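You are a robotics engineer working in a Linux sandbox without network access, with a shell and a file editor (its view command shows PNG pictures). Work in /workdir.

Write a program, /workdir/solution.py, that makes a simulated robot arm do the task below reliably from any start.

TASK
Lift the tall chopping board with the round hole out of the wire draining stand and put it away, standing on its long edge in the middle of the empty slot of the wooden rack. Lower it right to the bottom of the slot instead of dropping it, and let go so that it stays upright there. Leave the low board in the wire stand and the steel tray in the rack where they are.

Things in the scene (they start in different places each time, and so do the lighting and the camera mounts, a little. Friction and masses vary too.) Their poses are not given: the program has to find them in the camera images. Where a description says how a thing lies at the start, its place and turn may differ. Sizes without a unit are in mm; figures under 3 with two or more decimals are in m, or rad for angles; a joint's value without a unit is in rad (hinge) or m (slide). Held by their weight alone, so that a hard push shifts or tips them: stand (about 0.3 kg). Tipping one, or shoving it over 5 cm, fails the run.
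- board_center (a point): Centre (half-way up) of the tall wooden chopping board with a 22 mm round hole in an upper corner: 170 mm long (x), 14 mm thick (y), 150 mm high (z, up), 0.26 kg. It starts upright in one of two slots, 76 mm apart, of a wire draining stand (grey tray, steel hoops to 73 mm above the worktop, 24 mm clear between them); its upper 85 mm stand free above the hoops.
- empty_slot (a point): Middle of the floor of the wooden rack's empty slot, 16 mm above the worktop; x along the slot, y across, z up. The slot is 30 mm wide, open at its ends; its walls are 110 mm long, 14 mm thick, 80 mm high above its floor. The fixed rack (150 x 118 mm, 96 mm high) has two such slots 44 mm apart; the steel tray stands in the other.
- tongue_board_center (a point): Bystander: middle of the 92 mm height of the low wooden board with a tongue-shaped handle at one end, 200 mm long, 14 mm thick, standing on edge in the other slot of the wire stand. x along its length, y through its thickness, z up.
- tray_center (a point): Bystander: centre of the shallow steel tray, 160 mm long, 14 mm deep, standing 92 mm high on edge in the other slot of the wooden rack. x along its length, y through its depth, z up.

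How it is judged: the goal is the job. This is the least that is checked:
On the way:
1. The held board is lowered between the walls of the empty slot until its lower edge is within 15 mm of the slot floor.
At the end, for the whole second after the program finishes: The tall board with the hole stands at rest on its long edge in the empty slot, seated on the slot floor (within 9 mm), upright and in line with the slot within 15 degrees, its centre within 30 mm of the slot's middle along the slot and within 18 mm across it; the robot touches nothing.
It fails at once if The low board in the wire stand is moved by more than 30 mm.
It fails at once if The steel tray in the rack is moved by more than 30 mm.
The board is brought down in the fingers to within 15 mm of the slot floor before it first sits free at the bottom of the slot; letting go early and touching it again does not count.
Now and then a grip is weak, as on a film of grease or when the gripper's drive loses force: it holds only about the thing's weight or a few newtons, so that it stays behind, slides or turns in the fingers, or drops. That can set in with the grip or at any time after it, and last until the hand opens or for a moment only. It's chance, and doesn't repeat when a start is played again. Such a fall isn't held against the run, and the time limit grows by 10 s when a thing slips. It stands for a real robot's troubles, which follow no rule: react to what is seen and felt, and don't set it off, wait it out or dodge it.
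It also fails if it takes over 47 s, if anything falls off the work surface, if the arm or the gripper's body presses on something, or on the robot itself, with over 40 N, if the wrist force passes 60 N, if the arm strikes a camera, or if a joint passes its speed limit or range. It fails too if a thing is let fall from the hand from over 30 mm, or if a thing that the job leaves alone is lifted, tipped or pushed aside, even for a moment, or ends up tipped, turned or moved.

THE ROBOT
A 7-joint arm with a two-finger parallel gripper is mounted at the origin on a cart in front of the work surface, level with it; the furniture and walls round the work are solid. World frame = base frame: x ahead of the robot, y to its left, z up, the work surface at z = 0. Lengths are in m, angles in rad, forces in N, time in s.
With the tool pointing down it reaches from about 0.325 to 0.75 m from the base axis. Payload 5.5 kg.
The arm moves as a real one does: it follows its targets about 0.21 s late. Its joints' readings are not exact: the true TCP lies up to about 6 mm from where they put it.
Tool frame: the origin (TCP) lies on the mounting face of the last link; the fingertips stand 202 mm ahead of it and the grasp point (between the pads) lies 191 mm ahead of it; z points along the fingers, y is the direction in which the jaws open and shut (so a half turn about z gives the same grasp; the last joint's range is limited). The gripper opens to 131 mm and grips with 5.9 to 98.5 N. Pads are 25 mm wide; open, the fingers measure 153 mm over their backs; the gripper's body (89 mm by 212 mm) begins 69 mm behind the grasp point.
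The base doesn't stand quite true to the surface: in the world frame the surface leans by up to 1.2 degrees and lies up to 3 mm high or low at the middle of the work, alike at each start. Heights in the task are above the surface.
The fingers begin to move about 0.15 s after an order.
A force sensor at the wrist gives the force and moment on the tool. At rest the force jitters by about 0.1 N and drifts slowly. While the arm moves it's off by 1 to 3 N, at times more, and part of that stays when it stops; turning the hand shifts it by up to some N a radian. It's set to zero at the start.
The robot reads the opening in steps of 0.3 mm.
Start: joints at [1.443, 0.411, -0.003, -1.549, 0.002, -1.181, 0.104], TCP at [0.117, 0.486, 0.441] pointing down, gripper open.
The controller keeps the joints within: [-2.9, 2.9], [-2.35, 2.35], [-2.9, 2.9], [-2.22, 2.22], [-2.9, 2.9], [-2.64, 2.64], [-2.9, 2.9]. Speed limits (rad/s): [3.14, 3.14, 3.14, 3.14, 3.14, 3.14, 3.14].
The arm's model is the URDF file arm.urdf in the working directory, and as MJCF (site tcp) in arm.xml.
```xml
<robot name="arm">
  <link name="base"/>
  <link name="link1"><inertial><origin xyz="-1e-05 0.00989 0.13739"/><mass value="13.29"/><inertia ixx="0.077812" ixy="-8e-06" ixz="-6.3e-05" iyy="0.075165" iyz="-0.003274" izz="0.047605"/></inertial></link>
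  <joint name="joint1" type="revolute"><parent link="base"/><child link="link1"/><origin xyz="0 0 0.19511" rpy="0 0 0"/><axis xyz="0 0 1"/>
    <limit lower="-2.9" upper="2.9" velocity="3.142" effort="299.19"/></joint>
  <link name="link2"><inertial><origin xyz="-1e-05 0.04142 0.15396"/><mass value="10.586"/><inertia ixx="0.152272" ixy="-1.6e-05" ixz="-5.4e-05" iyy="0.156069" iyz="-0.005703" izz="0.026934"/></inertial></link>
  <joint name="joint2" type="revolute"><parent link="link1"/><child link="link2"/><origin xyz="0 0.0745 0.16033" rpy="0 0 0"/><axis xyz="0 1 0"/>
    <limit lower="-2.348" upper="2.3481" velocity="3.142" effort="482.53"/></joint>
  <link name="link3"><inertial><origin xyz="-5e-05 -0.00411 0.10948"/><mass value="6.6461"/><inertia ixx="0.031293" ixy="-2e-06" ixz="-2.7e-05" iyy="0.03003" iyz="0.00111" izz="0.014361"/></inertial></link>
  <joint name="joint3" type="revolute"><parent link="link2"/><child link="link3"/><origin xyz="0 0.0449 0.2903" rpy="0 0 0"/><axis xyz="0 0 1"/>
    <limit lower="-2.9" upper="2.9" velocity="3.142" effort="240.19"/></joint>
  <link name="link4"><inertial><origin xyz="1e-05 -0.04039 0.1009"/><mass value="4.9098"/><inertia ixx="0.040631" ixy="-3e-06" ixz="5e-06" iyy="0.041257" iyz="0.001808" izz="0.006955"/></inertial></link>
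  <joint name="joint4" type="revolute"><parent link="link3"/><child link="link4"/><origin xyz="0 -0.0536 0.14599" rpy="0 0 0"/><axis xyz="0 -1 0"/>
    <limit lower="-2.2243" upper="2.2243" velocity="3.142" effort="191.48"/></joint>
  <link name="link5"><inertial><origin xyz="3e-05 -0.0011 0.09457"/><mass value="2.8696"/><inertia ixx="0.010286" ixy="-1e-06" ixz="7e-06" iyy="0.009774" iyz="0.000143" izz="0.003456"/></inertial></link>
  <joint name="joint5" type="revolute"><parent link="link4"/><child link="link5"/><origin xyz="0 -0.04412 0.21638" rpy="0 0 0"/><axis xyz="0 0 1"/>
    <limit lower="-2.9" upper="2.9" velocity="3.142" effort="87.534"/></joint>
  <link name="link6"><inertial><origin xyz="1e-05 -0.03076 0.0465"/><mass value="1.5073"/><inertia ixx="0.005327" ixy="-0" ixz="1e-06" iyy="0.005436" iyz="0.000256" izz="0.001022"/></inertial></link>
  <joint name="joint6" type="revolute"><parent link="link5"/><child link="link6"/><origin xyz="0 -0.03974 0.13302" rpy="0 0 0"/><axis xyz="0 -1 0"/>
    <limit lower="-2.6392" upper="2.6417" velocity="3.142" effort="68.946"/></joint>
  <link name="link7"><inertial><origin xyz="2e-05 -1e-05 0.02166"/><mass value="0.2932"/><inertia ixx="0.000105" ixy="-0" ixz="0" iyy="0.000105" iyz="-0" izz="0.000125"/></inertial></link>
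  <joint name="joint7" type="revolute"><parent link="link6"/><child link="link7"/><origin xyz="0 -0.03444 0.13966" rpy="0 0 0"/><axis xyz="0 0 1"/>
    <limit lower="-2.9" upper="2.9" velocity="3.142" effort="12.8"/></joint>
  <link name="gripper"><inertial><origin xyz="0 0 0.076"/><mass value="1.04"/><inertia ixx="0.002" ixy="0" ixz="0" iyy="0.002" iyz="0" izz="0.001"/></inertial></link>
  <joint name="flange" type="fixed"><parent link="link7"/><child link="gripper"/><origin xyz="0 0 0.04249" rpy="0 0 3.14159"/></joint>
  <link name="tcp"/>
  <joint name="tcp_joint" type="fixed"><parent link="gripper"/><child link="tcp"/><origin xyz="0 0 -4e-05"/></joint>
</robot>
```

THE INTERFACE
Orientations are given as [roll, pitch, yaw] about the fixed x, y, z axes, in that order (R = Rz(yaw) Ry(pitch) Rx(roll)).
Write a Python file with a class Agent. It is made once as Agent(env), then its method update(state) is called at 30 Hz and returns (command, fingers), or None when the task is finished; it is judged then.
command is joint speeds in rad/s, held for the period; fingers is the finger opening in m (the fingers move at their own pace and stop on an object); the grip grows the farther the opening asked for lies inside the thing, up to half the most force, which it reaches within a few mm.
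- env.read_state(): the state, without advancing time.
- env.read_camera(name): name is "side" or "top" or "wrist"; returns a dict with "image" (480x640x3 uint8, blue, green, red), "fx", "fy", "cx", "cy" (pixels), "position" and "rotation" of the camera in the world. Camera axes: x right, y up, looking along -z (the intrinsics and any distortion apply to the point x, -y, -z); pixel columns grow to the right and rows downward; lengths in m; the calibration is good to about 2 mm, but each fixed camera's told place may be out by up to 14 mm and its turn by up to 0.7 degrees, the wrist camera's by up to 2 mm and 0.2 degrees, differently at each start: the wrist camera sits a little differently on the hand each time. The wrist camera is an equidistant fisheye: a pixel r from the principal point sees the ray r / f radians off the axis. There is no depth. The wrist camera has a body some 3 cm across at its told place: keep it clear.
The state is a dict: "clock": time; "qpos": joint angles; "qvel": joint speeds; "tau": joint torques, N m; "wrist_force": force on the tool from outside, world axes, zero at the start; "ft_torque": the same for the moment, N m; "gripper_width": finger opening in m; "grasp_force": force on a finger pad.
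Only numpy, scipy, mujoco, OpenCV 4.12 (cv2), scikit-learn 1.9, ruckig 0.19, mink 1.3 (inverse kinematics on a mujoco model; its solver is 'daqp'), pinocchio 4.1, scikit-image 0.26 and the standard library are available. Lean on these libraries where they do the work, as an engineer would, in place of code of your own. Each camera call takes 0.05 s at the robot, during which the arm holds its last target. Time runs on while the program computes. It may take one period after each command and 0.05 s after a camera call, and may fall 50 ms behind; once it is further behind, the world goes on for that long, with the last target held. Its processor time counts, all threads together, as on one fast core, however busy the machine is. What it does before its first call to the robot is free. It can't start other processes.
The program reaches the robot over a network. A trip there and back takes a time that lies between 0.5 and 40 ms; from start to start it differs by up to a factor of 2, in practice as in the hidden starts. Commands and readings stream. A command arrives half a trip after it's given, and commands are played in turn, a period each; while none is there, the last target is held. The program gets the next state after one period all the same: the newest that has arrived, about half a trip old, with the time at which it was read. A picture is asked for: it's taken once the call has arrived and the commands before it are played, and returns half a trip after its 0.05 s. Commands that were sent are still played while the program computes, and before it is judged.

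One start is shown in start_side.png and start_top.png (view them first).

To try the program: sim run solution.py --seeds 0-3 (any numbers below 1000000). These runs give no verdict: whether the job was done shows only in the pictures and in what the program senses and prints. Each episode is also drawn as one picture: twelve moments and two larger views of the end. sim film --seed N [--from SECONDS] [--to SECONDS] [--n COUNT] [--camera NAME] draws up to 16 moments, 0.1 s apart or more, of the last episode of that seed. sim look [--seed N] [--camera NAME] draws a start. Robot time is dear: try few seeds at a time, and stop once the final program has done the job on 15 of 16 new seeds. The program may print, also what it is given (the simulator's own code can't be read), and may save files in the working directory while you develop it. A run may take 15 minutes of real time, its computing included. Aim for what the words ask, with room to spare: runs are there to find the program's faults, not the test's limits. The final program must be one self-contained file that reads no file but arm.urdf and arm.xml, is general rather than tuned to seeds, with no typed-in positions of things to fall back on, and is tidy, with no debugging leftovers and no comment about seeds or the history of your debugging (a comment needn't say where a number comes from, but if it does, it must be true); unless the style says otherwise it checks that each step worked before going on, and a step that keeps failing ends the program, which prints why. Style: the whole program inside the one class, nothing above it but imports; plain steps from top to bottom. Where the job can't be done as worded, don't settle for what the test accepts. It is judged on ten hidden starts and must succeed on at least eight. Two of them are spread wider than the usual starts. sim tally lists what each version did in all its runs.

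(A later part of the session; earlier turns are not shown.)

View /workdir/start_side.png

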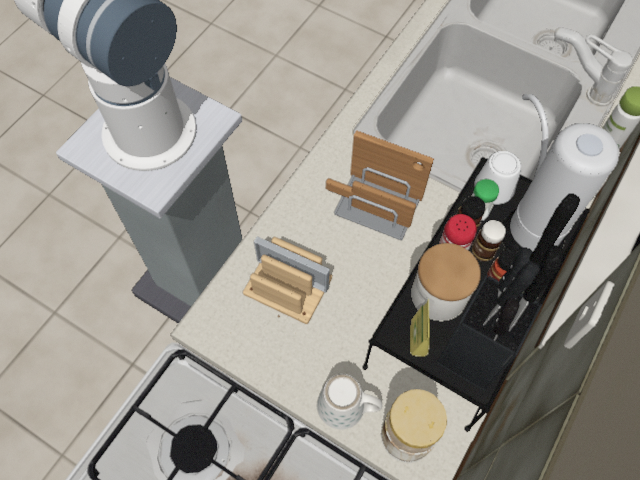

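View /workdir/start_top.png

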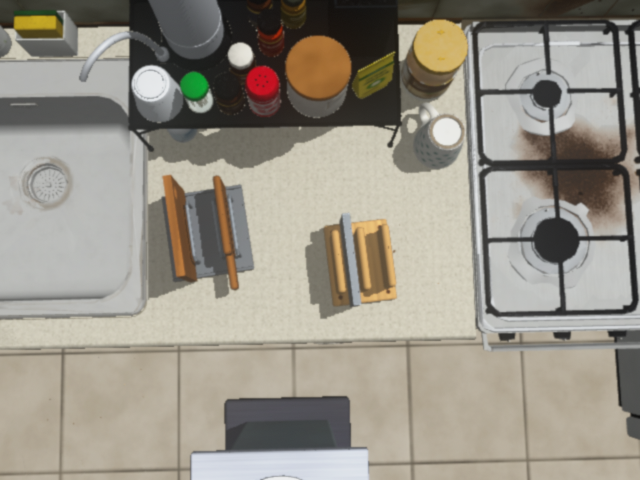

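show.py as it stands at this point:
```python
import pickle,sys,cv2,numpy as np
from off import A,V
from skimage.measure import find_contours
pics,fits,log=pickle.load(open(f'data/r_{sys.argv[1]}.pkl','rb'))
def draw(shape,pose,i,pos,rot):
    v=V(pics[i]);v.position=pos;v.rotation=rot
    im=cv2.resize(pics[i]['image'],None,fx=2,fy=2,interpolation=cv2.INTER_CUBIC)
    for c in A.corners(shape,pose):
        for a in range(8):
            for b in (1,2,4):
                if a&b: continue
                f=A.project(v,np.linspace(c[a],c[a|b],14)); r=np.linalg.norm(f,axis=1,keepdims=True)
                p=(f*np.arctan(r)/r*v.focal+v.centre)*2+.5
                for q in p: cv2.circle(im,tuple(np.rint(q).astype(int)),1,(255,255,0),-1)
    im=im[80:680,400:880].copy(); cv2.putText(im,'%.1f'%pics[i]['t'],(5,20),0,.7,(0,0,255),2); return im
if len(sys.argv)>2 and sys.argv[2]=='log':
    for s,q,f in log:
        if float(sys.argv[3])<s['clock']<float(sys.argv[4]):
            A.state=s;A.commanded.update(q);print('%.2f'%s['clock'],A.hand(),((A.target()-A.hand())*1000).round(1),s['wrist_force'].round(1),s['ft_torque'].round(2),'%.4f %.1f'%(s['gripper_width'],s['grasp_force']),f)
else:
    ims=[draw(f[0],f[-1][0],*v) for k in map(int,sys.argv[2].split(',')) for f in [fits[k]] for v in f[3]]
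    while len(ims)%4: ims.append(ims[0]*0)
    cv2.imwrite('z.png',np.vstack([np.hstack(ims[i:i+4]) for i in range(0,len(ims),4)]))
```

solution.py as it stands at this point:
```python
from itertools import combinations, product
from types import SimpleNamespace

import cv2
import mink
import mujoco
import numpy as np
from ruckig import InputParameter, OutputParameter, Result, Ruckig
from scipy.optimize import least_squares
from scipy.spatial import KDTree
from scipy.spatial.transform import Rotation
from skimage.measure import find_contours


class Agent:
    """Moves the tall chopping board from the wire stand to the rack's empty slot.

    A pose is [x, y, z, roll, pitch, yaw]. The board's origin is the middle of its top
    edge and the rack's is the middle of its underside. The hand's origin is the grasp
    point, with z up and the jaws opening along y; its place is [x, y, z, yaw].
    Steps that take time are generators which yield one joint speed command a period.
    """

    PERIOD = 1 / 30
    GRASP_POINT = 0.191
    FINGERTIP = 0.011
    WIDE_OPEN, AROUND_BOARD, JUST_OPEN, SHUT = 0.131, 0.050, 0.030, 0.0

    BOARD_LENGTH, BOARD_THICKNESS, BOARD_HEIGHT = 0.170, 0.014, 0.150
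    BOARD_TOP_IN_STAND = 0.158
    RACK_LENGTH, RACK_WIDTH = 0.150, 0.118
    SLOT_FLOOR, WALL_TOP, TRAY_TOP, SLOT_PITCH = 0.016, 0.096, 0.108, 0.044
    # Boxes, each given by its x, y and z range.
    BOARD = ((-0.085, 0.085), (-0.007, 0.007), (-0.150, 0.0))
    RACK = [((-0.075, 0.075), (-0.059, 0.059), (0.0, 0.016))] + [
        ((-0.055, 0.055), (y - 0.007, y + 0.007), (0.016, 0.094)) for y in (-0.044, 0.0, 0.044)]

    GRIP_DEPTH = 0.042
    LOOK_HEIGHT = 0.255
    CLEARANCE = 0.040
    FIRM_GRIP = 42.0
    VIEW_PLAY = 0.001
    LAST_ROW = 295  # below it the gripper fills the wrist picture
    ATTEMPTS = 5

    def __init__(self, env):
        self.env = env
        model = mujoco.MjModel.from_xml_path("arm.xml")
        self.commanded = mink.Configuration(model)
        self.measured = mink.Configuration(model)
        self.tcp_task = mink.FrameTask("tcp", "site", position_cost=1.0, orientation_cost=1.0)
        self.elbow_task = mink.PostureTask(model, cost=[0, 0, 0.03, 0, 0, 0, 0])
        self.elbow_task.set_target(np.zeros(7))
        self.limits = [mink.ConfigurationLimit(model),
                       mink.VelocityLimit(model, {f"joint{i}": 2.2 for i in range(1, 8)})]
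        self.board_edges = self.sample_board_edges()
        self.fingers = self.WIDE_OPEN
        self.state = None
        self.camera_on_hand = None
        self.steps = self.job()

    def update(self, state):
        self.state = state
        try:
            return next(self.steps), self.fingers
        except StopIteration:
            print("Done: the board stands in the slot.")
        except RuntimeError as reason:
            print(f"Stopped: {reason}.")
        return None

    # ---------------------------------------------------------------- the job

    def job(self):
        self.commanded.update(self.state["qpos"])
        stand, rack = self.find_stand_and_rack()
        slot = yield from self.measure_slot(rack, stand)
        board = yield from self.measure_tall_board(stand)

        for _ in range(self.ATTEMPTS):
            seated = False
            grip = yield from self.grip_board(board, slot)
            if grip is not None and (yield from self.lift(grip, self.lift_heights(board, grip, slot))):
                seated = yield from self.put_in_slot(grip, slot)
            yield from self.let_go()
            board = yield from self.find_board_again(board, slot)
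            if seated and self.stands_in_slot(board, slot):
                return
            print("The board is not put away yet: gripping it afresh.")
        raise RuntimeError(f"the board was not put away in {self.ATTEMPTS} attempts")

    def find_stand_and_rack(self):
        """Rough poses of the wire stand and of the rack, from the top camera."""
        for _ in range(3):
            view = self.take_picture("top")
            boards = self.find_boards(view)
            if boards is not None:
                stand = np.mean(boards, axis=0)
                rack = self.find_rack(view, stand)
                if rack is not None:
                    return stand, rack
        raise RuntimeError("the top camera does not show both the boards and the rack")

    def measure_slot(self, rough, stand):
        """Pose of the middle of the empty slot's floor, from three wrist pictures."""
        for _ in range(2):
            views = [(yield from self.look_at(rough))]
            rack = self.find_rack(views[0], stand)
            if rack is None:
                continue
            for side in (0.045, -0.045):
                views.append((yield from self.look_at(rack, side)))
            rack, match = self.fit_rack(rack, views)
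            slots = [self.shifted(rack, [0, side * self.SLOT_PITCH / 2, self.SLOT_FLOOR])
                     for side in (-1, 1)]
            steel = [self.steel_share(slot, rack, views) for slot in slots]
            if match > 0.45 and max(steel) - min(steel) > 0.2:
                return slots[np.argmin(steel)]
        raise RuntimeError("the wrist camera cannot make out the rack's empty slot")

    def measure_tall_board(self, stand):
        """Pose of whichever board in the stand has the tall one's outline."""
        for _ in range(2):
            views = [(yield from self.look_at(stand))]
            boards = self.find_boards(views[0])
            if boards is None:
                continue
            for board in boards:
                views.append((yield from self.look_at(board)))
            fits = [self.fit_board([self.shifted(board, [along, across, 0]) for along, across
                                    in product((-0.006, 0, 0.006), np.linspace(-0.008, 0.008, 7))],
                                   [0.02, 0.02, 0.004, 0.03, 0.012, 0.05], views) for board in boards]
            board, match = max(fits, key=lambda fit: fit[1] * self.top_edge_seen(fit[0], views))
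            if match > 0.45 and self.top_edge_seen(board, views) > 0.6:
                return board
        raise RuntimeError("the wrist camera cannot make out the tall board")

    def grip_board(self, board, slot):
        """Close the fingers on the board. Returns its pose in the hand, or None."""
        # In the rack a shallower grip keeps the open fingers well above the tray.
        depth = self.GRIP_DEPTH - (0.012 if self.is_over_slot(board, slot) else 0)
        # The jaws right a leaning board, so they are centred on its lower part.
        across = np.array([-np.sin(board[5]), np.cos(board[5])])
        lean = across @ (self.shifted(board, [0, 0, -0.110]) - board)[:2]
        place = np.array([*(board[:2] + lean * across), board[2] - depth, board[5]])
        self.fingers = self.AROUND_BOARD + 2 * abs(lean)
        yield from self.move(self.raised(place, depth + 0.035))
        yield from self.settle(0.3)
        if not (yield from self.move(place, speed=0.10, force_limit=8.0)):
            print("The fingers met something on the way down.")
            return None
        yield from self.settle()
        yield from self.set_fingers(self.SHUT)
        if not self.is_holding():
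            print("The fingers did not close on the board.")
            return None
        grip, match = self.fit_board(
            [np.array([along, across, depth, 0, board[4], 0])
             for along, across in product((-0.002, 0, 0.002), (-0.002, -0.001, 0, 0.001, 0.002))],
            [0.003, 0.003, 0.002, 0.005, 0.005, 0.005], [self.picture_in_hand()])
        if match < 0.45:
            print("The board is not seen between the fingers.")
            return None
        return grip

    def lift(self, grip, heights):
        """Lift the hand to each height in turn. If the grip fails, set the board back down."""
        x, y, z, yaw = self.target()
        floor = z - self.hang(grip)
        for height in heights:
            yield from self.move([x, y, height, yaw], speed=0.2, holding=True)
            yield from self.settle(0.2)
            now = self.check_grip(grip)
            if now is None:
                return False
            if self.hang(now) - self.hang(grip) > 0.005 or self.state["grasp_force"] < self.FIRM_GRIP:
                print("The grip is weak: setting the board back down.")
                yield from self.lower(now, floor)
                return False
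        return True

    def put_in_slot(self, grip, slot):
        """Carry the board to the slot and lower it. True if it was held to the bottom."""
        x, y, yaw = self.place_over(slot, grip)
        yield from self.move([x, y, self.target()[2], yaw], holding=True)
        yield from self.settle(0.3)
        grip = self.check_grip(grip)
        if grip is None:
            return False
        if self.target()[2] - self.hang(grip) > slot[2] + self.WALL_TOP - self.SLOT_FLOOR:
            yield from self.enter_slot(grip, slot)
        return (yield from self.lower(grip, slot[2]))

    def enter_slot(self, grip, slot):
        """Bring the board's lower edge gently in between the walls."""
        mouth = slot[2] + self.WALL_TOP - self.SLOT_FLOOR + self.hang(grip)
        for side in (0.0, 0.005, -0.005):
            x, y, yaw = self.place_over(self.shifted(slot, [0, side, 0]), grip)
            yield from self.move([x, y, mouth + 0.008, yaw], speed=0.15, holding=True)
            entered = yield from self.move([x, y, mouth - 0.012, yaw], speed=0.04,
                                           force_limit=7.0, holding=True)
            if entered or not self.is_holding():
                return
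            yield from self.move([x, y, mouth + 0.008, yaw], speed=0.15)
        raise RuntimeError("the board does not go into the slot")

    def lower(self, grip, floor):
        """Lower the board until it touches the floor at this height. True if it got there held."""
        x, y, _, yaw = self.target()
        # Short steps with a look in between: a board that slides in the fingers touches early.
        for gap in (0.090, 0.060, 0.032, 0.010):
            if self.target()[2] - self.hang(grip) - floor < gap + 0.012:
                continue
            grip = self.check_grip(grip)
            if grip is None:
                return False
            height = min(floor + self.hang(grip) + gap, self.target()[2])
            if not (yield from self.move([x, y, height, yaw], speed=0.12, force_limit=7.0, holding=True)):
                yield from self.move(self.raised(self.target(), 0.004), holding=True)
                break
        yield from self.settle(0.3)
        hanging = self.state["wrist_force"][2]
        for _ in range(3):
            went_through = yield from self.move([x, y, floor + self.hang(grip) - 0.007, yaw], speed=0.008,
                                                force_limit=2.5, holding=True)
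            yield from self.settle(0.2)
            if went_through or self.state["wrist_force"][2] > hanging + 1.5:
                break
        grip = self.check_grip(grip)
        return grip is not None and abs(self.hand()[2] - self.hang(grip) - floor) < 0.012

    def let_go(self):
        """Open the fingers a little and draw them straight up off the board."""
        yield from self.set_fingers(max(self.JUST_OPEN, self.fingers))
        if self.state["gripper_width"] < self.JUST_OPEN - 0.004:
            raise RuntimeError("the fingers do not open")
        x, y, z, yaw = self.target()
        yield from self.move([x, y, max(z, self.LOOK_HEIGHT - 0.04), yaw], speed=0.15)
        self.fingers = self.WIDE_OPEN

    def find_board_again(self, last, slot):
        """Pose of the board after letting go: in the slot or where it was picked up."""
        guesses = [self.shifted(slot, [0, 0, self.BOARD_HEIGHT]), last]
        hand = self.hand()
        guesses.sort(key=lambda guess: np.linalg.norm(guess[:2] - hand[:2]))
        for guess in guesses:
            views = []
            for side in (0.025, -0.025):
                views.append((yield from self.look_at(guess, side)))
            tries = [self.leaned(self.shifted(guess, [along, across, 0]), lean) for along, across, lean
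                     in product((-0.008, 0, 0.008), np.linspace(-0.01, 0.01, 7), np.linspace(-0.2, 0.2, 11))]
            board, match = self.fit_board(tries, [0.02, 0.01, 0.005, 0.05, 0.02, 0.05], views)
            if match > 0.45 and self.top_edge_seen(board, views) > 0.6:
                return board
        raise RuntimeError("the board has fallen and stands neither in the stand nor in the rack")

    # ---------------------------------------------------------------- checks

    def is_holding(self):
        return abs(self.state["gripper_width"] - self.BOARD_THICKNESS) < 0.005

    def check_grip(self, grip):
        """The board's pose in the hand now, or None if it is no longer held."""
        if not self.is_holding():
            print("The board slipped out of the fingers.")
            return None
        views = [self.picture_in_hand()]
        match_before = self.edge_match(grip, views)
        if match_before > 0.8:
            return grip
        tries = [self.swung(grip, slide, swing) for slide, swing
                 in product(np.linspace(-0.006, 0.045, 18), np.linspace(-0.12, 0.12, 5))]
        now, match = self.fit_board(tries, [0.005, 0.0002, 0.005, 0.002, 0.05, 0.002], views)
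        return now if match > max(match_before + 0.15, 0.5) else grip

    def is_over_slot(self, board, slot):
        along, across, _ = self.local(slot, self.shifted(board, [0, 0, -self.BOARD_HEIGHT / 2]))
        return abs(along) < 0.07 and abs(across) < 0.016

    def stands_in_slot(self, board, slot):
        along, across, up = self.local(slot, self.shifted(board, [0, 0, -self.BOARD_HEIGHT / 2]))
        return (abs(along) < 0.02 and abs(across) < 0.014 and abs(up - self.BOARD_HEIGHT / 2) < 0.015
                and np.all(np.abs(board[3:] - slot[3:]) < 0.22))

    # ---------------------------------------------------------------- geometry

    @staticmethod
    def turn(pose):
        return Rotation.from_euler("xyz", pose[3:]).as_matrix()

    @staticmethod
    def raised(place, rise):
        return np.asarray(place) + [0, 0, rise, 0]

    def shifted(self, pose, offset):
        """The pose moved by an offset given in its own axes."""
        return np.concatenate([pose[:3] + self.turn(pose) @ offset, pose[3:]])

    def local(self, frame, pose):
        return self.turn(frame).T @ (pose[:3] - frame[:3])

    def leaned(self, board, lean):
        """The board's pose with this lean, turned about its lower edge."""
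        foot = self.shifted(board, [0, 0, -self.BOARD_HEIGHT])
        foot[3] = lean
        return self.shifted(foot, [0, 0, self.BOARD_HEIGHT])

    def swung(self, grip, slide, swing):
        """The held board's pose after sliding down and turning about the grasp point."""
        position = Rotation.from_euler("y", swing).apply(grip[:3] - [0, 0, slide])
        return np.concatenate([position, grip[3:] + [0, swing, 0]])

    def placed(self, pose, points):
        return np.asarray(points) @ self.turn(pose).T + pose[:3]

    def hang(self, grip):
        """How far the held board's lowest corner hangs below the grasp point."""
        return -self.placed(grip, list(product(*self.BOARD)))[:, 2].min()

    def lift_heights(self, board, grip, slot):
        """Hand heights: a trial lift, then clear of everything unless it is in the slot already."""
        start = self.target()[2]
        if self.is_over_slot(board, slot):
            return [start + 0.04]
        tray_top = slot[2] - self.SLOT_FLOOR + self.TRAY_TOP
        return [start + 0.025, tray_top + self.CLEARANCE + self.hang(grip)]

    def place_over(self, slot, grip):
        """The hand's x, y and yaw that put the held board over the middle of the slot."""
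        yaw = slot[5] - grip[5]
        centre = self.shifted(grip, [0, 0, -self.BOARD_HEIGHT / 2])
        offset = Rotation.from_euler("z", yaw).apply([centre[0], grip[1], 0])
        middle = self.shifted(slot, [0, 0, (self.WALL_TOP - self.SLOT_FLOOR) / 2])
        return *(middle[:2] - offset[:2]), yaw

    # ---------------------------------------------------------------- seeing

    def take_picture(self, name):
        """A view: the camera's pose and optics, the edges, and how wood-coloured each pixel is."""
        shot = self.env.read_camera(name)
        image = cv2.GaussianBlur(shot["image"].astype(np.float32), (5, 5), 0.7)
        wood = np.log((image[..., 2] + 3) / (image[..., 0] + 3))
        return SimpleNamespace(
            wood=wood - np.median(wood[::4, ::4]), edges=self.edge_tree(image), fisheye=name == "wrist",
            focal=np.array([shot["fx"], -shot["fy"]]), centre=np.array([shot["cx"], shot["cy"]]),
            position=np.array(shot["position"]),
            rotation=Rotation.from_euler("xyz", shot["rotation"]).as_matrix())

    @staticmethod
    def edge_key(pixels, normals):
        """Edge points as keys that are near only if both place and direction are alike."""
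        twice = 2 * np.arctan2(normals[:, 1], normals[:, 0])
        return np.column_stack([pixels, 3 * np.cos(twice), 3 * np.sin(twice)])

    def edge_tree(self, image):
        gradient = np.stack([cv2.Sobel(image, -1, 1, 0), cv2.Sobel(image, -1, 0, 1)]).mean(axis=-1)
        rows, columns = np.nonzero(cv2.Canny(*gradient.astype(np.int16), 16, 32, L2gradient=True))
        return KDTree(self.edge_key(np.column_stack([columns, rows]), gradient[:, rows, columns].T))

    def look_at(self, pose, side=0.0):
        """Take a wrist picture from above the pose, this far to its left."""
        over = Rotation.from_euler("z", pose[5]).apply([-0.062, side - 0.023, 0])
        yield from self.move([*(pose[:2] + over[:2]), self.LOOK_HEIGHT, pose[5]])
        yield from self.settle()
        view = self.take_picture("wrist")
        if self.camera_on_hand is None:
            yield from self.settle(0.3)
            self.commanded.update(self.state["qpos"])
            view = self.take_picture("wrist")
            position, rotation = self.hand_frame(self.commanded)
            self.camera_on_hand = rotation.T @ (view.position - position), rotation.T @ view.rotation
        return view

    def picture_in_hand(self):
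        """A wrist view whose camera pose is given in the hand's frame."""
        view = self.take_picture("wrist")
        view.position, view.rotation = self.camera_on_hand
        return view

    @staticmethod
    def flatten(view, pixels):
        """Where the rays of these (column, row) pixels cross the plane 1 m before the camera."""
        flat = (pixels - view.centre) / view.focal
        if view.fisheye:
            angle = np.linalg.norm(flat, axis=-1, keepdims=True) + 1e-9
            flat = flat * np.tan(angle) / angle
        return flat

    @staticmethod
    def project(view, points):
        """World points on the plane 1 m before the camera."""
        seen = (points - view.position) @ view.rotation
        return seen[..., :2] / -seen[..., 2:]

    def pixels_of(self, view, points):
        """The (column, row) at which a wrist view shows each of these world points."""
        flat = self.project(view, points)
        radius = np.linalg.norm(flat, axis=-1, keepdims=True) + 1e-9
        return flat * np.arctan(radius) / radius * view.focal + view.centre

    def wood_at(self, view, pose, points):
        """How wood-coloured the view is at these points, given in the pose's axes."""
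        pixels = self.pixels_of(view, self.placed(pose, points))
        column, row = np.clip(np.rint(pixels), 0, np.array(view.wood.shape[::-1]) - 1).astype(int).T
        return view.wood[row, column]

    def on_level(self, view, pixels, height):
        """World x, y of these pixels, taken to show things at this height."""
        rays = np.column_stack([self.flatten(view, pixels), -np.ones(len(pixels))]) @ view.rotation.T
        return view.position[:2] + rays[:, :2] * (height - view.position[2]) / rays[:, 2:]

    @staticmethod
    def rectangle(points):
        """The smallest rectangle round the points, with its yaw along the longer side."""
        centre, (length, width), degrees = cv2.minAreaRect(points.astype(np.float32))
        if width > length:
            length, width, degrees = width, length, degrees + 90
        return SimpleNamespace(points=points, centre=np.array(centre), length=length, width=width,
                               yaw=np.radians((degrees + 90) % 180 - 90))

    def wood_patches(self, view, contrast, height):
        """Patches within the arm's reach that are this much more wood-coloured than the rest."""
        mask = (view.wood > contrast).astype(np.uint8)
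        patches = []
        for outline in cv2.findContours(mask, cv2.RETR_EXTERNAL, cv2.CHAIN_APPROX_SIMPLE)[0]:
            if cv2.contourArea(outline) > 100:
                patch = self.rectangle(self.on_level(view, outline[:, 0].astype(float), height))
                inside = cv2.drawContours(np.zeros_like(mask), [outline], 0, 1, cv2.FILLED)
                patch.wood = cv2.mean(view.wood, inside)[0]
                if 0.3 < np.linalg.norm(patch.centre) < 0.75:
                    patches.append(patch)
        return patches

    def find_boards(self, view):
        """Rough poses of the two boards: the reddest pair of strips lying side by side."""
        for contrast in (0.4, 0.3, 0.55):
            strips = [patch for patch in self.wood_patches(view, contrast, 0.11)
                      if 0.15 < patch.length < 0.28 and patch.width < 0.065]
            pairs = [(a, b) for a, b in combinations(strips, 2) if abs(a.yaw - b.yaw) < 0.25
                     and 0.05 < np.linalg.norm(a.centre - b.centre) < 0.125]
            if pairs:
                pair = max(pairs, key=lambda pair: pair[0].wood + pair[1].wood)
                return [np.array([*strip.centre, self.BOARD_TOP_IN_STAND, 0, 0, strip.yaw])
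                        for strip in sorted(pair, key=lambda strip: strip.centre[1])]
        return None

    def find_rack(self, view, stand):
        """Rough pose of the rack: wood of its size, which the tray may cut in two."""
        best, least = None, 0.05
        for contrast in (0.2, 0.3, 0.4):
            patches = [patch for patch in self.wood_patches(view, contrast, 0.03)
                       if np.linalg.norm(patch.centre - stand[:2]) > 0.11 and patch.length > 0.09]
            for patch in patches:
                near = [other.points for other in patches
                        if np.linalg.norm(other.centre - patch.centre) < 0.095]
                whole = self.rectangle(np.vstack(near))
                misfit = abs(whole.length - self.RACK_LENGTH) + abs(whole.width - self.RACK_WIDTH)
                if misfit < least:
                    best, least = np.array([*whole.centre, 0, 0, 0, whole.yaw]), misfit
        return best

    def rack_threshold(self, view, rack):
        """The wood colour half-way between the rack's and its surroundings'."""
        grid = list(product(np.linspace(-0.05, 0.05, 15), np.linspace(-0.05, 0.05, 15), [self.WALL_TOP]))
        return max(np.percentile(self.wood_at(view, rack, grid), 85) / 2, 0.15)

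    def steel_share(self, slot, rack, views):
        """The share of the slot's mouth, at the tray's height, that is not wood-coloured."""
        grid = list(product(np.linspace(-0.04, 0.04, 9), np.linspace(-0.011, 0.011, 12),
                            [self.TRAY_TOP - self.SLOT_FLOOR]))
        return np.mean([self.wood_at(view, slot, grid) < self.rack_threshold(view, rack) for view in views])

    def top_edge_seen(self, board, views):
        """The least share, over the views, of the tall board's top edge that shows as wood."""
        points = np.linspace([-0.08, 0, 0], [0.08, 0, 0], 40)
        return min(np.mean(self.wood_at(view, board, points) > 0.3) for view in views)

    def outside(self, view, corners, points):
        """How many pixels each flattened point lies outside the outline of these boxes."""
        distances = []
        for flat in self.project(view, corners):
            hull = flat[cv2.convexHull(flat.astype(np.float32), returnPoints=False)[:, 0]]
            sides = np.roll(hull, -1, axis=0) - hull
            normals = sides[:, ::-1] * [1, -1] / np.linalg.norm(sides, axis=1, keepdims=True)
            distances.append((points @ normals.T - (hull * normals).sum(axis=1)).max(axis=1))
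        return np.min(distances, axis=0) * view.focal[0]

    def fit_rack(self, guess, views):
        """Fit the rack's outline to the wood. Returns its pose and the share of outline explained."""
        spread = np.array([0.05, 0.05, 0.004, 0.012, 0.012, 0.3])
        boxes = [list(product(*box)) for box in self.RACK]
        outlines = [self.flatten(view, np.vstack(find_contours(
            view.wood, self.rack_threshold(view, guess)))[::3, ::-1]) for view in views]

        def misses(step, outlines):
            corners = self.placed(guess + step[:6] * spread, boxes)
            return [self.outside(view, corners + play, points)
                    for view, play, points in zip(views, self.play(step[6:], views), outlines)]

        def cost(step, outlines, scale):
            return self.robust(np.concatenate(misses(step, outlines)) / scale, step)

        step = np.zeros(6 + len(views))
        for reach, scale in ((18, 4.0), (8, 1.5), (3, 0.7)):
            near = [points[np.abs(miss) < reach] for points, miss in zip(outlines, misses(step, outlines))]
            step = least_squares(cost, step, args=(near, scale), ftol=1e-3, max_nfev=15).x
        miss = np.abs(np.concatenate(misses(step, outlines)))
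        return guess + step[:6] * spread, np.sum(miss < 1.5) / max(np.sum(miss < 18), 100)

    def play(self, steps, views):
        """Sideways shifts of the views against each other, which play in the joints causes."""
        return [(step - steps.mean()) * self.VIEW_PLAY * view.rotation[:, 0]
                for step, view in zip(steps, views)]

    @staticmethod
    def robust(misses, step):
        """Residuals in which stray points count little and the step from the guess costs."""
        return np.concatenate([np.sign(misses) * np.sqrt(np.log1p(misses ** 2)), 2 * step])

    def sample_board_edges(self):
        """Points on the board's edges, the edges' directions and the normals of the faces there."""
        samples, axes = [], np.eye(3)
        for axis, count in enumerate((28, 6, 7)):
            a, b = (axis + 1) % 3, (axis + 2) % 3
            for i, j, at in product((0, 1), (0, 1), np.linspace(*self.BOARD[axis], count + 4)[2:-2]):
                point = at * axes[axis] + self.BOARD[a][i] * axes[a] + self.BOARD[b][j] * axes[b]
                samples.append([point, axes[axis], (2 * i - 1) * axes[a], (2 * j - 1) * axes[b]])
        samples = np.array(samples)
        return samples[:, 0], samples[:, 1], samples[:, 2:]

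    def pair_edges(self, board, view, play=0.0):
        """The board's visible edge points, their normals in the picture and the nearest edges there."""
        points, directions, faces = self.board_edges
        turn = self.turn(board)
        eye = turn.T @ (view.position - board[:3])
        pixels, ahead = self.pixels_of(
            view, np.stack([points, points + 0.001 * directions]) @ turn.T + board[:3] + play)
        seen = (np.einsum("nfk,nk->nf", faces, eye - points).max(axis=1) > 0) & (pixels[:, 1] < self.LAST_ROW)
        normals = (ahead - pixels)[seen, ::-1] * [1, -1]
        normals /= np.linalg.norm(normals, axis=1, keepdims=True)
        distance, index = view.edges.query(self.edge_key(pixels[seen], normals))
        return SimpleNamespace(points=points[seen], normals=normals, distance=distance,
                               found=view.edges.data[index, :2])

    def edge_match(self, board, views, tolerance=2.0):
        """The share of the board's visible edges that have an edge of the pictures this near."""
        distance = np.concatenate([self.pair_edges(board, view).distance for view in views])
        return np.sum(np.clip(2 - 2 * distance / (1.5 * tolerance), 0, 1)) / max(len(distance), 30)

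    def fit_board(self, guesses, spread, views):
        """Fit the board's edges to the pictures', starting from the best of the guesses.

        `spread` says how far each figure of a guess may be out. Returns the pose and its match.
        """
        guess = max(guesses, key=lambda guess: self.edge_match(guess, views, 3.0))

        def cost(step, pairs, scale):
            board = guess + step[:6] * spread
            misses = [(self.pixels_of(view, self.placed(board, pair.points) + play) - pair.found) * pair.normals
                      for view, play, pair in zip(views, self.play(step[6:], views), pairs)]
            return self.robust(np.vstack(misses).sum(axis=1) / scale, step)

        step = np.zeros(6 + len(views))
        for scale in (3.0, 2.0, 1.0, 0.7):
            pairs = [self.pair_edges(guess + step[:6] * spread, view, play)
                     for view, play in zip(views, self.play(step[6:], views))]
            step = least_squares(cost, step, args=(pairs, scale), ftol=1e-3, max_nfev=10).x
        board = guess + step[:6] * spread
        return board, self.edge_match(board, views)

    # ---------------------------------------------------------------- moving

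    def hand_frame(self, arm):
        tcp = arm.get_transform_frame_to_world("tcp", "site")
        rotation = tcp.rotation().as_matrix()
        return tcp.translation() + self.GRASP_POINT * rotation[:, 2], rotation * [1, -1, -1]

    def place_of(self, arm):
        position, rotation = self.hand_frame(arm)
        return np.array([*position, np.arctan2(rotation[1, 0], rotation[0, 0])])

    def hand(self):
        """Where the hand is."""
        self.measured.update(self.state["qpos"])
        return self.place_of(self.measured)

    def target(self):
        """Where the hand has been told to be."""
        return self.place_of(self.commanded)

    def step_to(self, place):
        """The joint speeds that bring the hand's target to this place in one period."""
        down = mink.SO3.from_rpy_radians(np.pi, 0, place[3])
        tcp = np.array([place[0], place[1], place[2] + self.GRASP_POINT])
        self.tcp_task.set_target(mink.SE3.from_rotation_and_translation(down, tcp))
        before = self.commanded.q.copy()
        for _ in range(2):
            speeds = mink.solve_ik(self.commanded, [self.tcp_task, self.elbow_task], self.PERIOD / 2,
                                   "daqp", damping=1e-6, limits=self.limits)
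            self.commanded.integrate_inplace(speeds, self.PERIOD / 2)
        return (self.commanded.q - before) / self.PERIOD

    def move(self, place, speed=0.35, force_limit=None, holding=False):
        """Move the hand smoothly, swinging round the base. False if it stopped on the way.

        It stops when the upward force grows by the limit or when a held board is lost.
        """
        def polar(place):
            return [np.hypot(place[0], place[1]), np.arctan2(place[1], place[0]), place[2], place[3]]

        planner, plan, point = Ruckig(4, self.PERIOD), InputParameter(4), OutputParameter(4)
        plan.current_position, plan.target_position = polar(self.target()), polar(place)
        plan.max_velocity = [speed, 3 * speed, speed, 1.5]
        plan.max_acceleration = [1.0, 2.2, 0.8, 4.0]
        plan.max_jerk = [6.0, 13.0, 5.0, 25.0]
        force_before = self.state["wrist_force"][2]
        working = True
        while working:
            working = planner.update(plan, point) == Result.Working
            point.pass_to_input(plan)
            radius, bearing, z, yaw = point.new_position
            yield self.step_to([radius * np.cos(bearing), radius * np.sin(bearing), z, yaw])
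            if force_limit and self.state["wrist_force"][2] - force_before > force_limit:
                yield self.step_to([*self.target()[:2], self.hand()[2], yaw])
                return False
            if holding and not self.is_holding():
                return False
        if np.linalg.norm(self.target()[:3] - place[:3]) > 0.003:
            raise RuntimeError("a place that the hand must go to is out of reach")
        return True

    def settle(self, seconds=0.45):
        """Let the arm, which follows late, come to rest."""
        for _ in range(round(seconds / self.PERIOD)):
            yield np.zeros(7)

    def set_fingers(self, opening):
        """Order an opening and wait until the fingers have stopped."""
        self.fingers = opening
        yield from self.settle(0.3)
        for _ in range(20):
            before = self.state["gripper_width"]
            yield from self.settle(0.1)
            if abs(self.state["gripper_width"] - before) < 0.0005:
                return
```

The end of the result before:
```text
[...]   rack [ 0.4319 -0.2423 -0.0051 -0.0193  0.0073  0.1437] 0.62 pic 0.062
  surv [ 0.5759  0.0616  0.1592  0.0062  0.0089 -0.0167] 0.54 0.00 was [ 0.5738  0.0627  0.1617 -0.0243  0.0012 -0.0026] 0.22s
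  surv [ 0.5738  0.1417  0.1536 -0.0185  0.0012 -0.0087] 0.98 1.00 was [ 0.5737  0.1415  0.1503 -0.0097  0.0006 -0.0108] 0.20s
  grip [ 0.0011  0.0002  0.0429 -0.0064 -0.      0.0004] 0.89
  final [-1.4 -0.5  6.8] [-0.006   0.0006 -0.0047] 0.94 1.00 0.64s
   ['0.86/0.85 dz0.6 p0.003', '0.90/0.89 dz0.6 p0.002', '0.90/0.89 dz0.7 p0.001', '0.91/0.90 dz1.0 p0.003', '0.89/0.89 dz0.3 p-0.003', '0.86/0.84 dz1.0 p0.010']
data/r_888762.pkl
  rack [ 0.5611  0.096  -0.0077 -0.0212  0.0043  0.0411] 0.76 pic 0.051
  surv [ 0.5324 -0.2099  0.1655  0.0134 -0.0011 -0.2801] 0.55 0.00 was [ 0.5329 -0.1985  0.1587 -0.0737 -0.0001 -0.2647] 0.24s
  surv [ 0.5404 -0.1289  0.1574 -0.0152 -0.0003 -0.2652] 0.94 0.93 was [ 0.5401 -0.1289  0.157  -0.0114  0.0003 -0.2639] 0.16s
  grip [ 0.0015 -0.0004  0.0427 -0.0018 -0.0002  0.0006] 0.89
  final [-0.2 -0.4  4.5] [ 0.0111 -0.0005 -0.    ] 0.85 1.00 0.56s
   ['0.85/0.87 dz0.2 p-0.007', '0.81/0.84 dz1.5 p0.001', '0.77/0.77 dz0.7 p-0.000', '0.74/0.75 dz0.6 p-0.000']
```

```bash
cd /workdir; python - <<'E'
s=open('solution.py').read()
def between(a,b,new):
    global s
    i=s.index(a); j=s.index(b,i); s=s[:i]+new+s[j:]
def rep(a,b):
    global s
    assert a in s,a; s=s.replace(a,b)
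rep("# Boxes, each given by its x, y and z range.","# Boxes, each given by its x, y and z range. The rack's end where their rounded edges begin.")
rep("(0.0, 0.016))]","(0.0, 0.012))]"); rep("(0.016, 0.094))","(0.012, 0.090))")
between("        # In the rack a shallower","        yield from self.move(self.raised(place, depth",'''        if self.is_over_slot(board, slot):
            depth, seat = self.GRIP_DEPTH - 0.012, slot  # keeps the open fingers above the tray
        else:
            depth, seat = self.GRIP_DEPTH, self.shifted(board, [0, 0, -0.110])
        # The jaws right a leaning board, so they are centred on where it is seated.
        across = np.array([-np.sin(board[5]), np.cos(board[5])])
        lean = across @ (seat - board)[:2]
        place = np.array([*(board[:2] + lean * across), board[2] - depth, board[5]])
        self.fingers = self.AROUND_BOARD + 2 * abs(lean)
''')
rep("abs(across) < 0.014 and","abs(across) < 0.015 and")
rep("abs(along) < 0.07 and abs(across) < 0.016","abs(along) < 0.07 and abs(across) < 0.022")
open('solution.py','w').write(s)
w=open('wrap.txt').read()
i=w.index("    def fit(s");j=w.index("    def update")
w=w[:i]+'''    def fit_rack(s,g,views):
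        r=super().fit_rack(g,views); print(f"{s.state['clock']:.2f} rack {r[0]} {r[1]:.2f}")
        s.fits.append((s.RACK,g,None,[(v.i,v.position,v.rotation) for v in views],r)); return r
    def fit_board(s,g,spread,views):
        r=super().fit_board(g,spread,views); print(f"{s.state['clock']:.2f} board {r[0]} {r[1]:.2f}")
        s.fits.append(([s.BOARD],g,spread,[(v.i,v.position,v.rotation) for v in views],r)); return r
    def lower(s,grip,floor):
        r=yield from super().lower(grip,floor)
        print(f"{s.state['clock']:.2f} lowered {r} err {1e3*(s.hand()[2]-s.hang(grip)-floor):.1f} mm F {s.state['wrist_force']} grasp {s.state['grasp_force']:.0f}"); return r
'''+w[j:]
open('wrap.txt','w').write(w)
E
python t6.py | grep final
sed -i 's/for c in A.corners(shape,pose):/for c in A.placed(pose,[list(__import__("itertools").product(*b)) for b in shape]):/' show.py
cat > fault.txt <<'E'

_Log = Agent
class Agent(_Log):
    MODE='@MODE@'
    t0=None; over=False
    def lift(s,grip,heights):
        if s.MODE=='stay' and s.t0 is None: s.t0=s.state['clock']; s.dur=99
        if s.MODE=='midlift' and s.t0 is None: s.t0=s.state['clock']+0.55; s.dur=99
        return (yield from super().lift(grip,heights))
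    def lower(s,grip,floor):
        if s.MODE=='low' and s.t0 is None: s.t0=s.state['clock']+0.7; s.dur=99
        if s.MODE=='blip' and s.t0 is None: s.t0=s.state['clock']+0.2; s.dur=0.09
        return (yield from super().lower(grip,floor))
    def update(s,st):
        st=dict(st,grasp_force=49.0)
        r=super().update(st)
        if r is not None and s.t0 is not None and not s.over and st['clock']>=s.t0:
            if r[1]>0.02 or st['clock']>s.t0+s.dur: s.over=True
            else: return r[0],0.01385
        return r
E
cat > gof.sh <<'E'
cat solution.py wrap.txt > dev.py; sed "s/@MODE@/$2/" fault.txt >> dev.py; sim run dev.py --seeds $1
E
sh gof.sh 10 stay; sh gof.sh 11 low; sh gof.sh 12 blip
```

```text
  final [ 0.7 12.2 -2.2] [ 0.0759  0.     -0.0044] 0.70 1.00 0.68s
  final [-1.8  2.3 -0.8] [-0.0045  0.0008 -0.0021] 0.63 1.00 0.62s
  final [-1.6  1.7  2.2] [-0.008   0.0016 -0.0014] 1.00 1.00 0.57s
  final [-1.  -0.1  1.4] [ 0.0073 -0.0011 -0.0004] 0.90 1.00 0.60s
  final [-0.7 -1.   0.4] [-0.001   0.0008 -0.0011] 0.96 1.00 0.56s
  final [ 0.1 -0.7  2.8] [-0.015   0.0031 -0.0016] 0.94 1.00 0.65s
  final [0.1 0.7 0.6] [-0.0141 -0.0015 -0.0016] 0.99 1.00 0.63s
  final [ 0.6  0.  -0.3] [ 0.0008 -0.     -0.003 ] 0.95 1.00 0.51s
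  final [-1.5 -0.5  3. ] [-0.0058  0.0012 -0.0046] 0.94 1.00 0.61s
  final [-0.2 -0.4  0.7] [ 0.0111 -0.0005 -0.    ] 0.85 1.00 0.53s
seed 10: ran (27.17 s, 0.17 s of it while the program computed)
  peaks (forces smoothed over 0.04 s; joint_speed as a share of its limit): {'wrist_N': 11.56, 'joint_speed': 0.34}
  printed:
    5.78 rack [ 0.4888 -0.2512 -0.0009 -0.0165 -0.0007 -0.175 ] 0.80
    10.18 board [ 0.4515 -0.0252  0.1548 -0.0199 -0.0044 -0.2757] 0.94
    10.18 board [ 0.4691  0.0452  0.1496  0.0103 -0.0074 -0.276 ] 0.58
    13.42 board [-0.0004  0.0012  0.0419 -0.0029 -0.0047  0.0006] 0.86
    21.76 lowered True err 0.9 mm F [-0.8765  1.4992 10.9452] grasp 49
    25.66 board [ 0.4926 -0.2262  0.165  -0.059  -0.0027 -0.1767] 0.88
    Done: the board stands in the slot.
    log 416140
seed 10 drawn, picture: /workdir/pics/film_16_10.png
1 run
seed 11: ran (26.52 s, 0.2 s of it while the program computed)
  peaks (forces smoothed over 0.04 s; joint_speed as a share of its limit): {'wrist_N': 10.29, 'joint_speed': 0.33}
  printed:
    5.33 rack [ 0.5493 -0.0039 -0.003  -0.0226 -0.0061 -0.2333] 0.82
    9.32 board [ 0.4424 -0.2154  0.1577 -0.0026 -0.0031  0.0062] 0.54
    9.32 board [ 0.4547 -0.137   0.1536 -0.0232 -0.0003  0.0002] 0.83
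    12.54 board [ 0.0024 -0.0012  0.0432 -0.0012 -0.0004  0.0009] 0.77
    13.38 board [ 0.0014 -0.0011  0.0437 -0.0017 -0.0078  0.0012] 0.72
    14.67 board [ 0.0014 -0.0011  0.0444 -0.0012 -0.0075  0.0013] 0.74
    16.05 board [ 0.0017 -0.0011  0.0434 -0.0013 -0.0044  0.001 ] 0.80
    17.49 board [-0.001  -0.0012  0.0404 -0.0015 -0.061   0.0013] 0.61
    21.11 board [ 0.0013 -0.0011  0.0442 -0.0019 -0.0099  0.0011] 0.80
    21.11 lowered True err -1.8 mm F [-2.5908  1.2467  9.8034] grasp 49
    25.03 board [ 0.5524  0.0189  0.1596 -0.0126 -0.0133 -0.2356] 0.82
    Done: the board stands in the slot.
    log 853922
seed 11 drawn, picture: /workdir/pics/film_17_11.png
1 run
seed 12: ran (26.22 s, 0.16 s of it while the program computed)
  peaks (forces smoothed over 0.04 s; joint_speed as a share of its limit): {'wrist_N': 8.22, 'joint_speed': 0.34}
  printed:
    5.19 rack [ 0.6116  0.0119 -0.0022 -0.0219 -0.0026 -0.1631] 0.81
    9.28 board [ 0.4573 -0.2467  0.1553 -0.0075 -0.0035 -0.1056] 0.54
    9.28 board [ 0.4847 -0.1847  0.1587 -0.0173  0.0005 -0.098 ] 0.94
    12.53 board [ 0.0015 -0.0001  0.0424 -0.0023  0.0012  0.0012] 0.85
    18.23 board [ 0.0013 -0.0001  0.0425 -0.0024  0.0002  0.0014] 0.81
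    20.82 lowered True err 0.7 mm F [-3.2164  1.8692  7.9131] grasp 49
    24.72 board [ 0.6079 -0.0062  0.1641 -0.0566 -0.0057 -0.1659] 0.72
    Done: the board stands in the slot.
    log 585643
seed 12 drawn, picture: /workdir/pics/film_18_12.png
1 run
```

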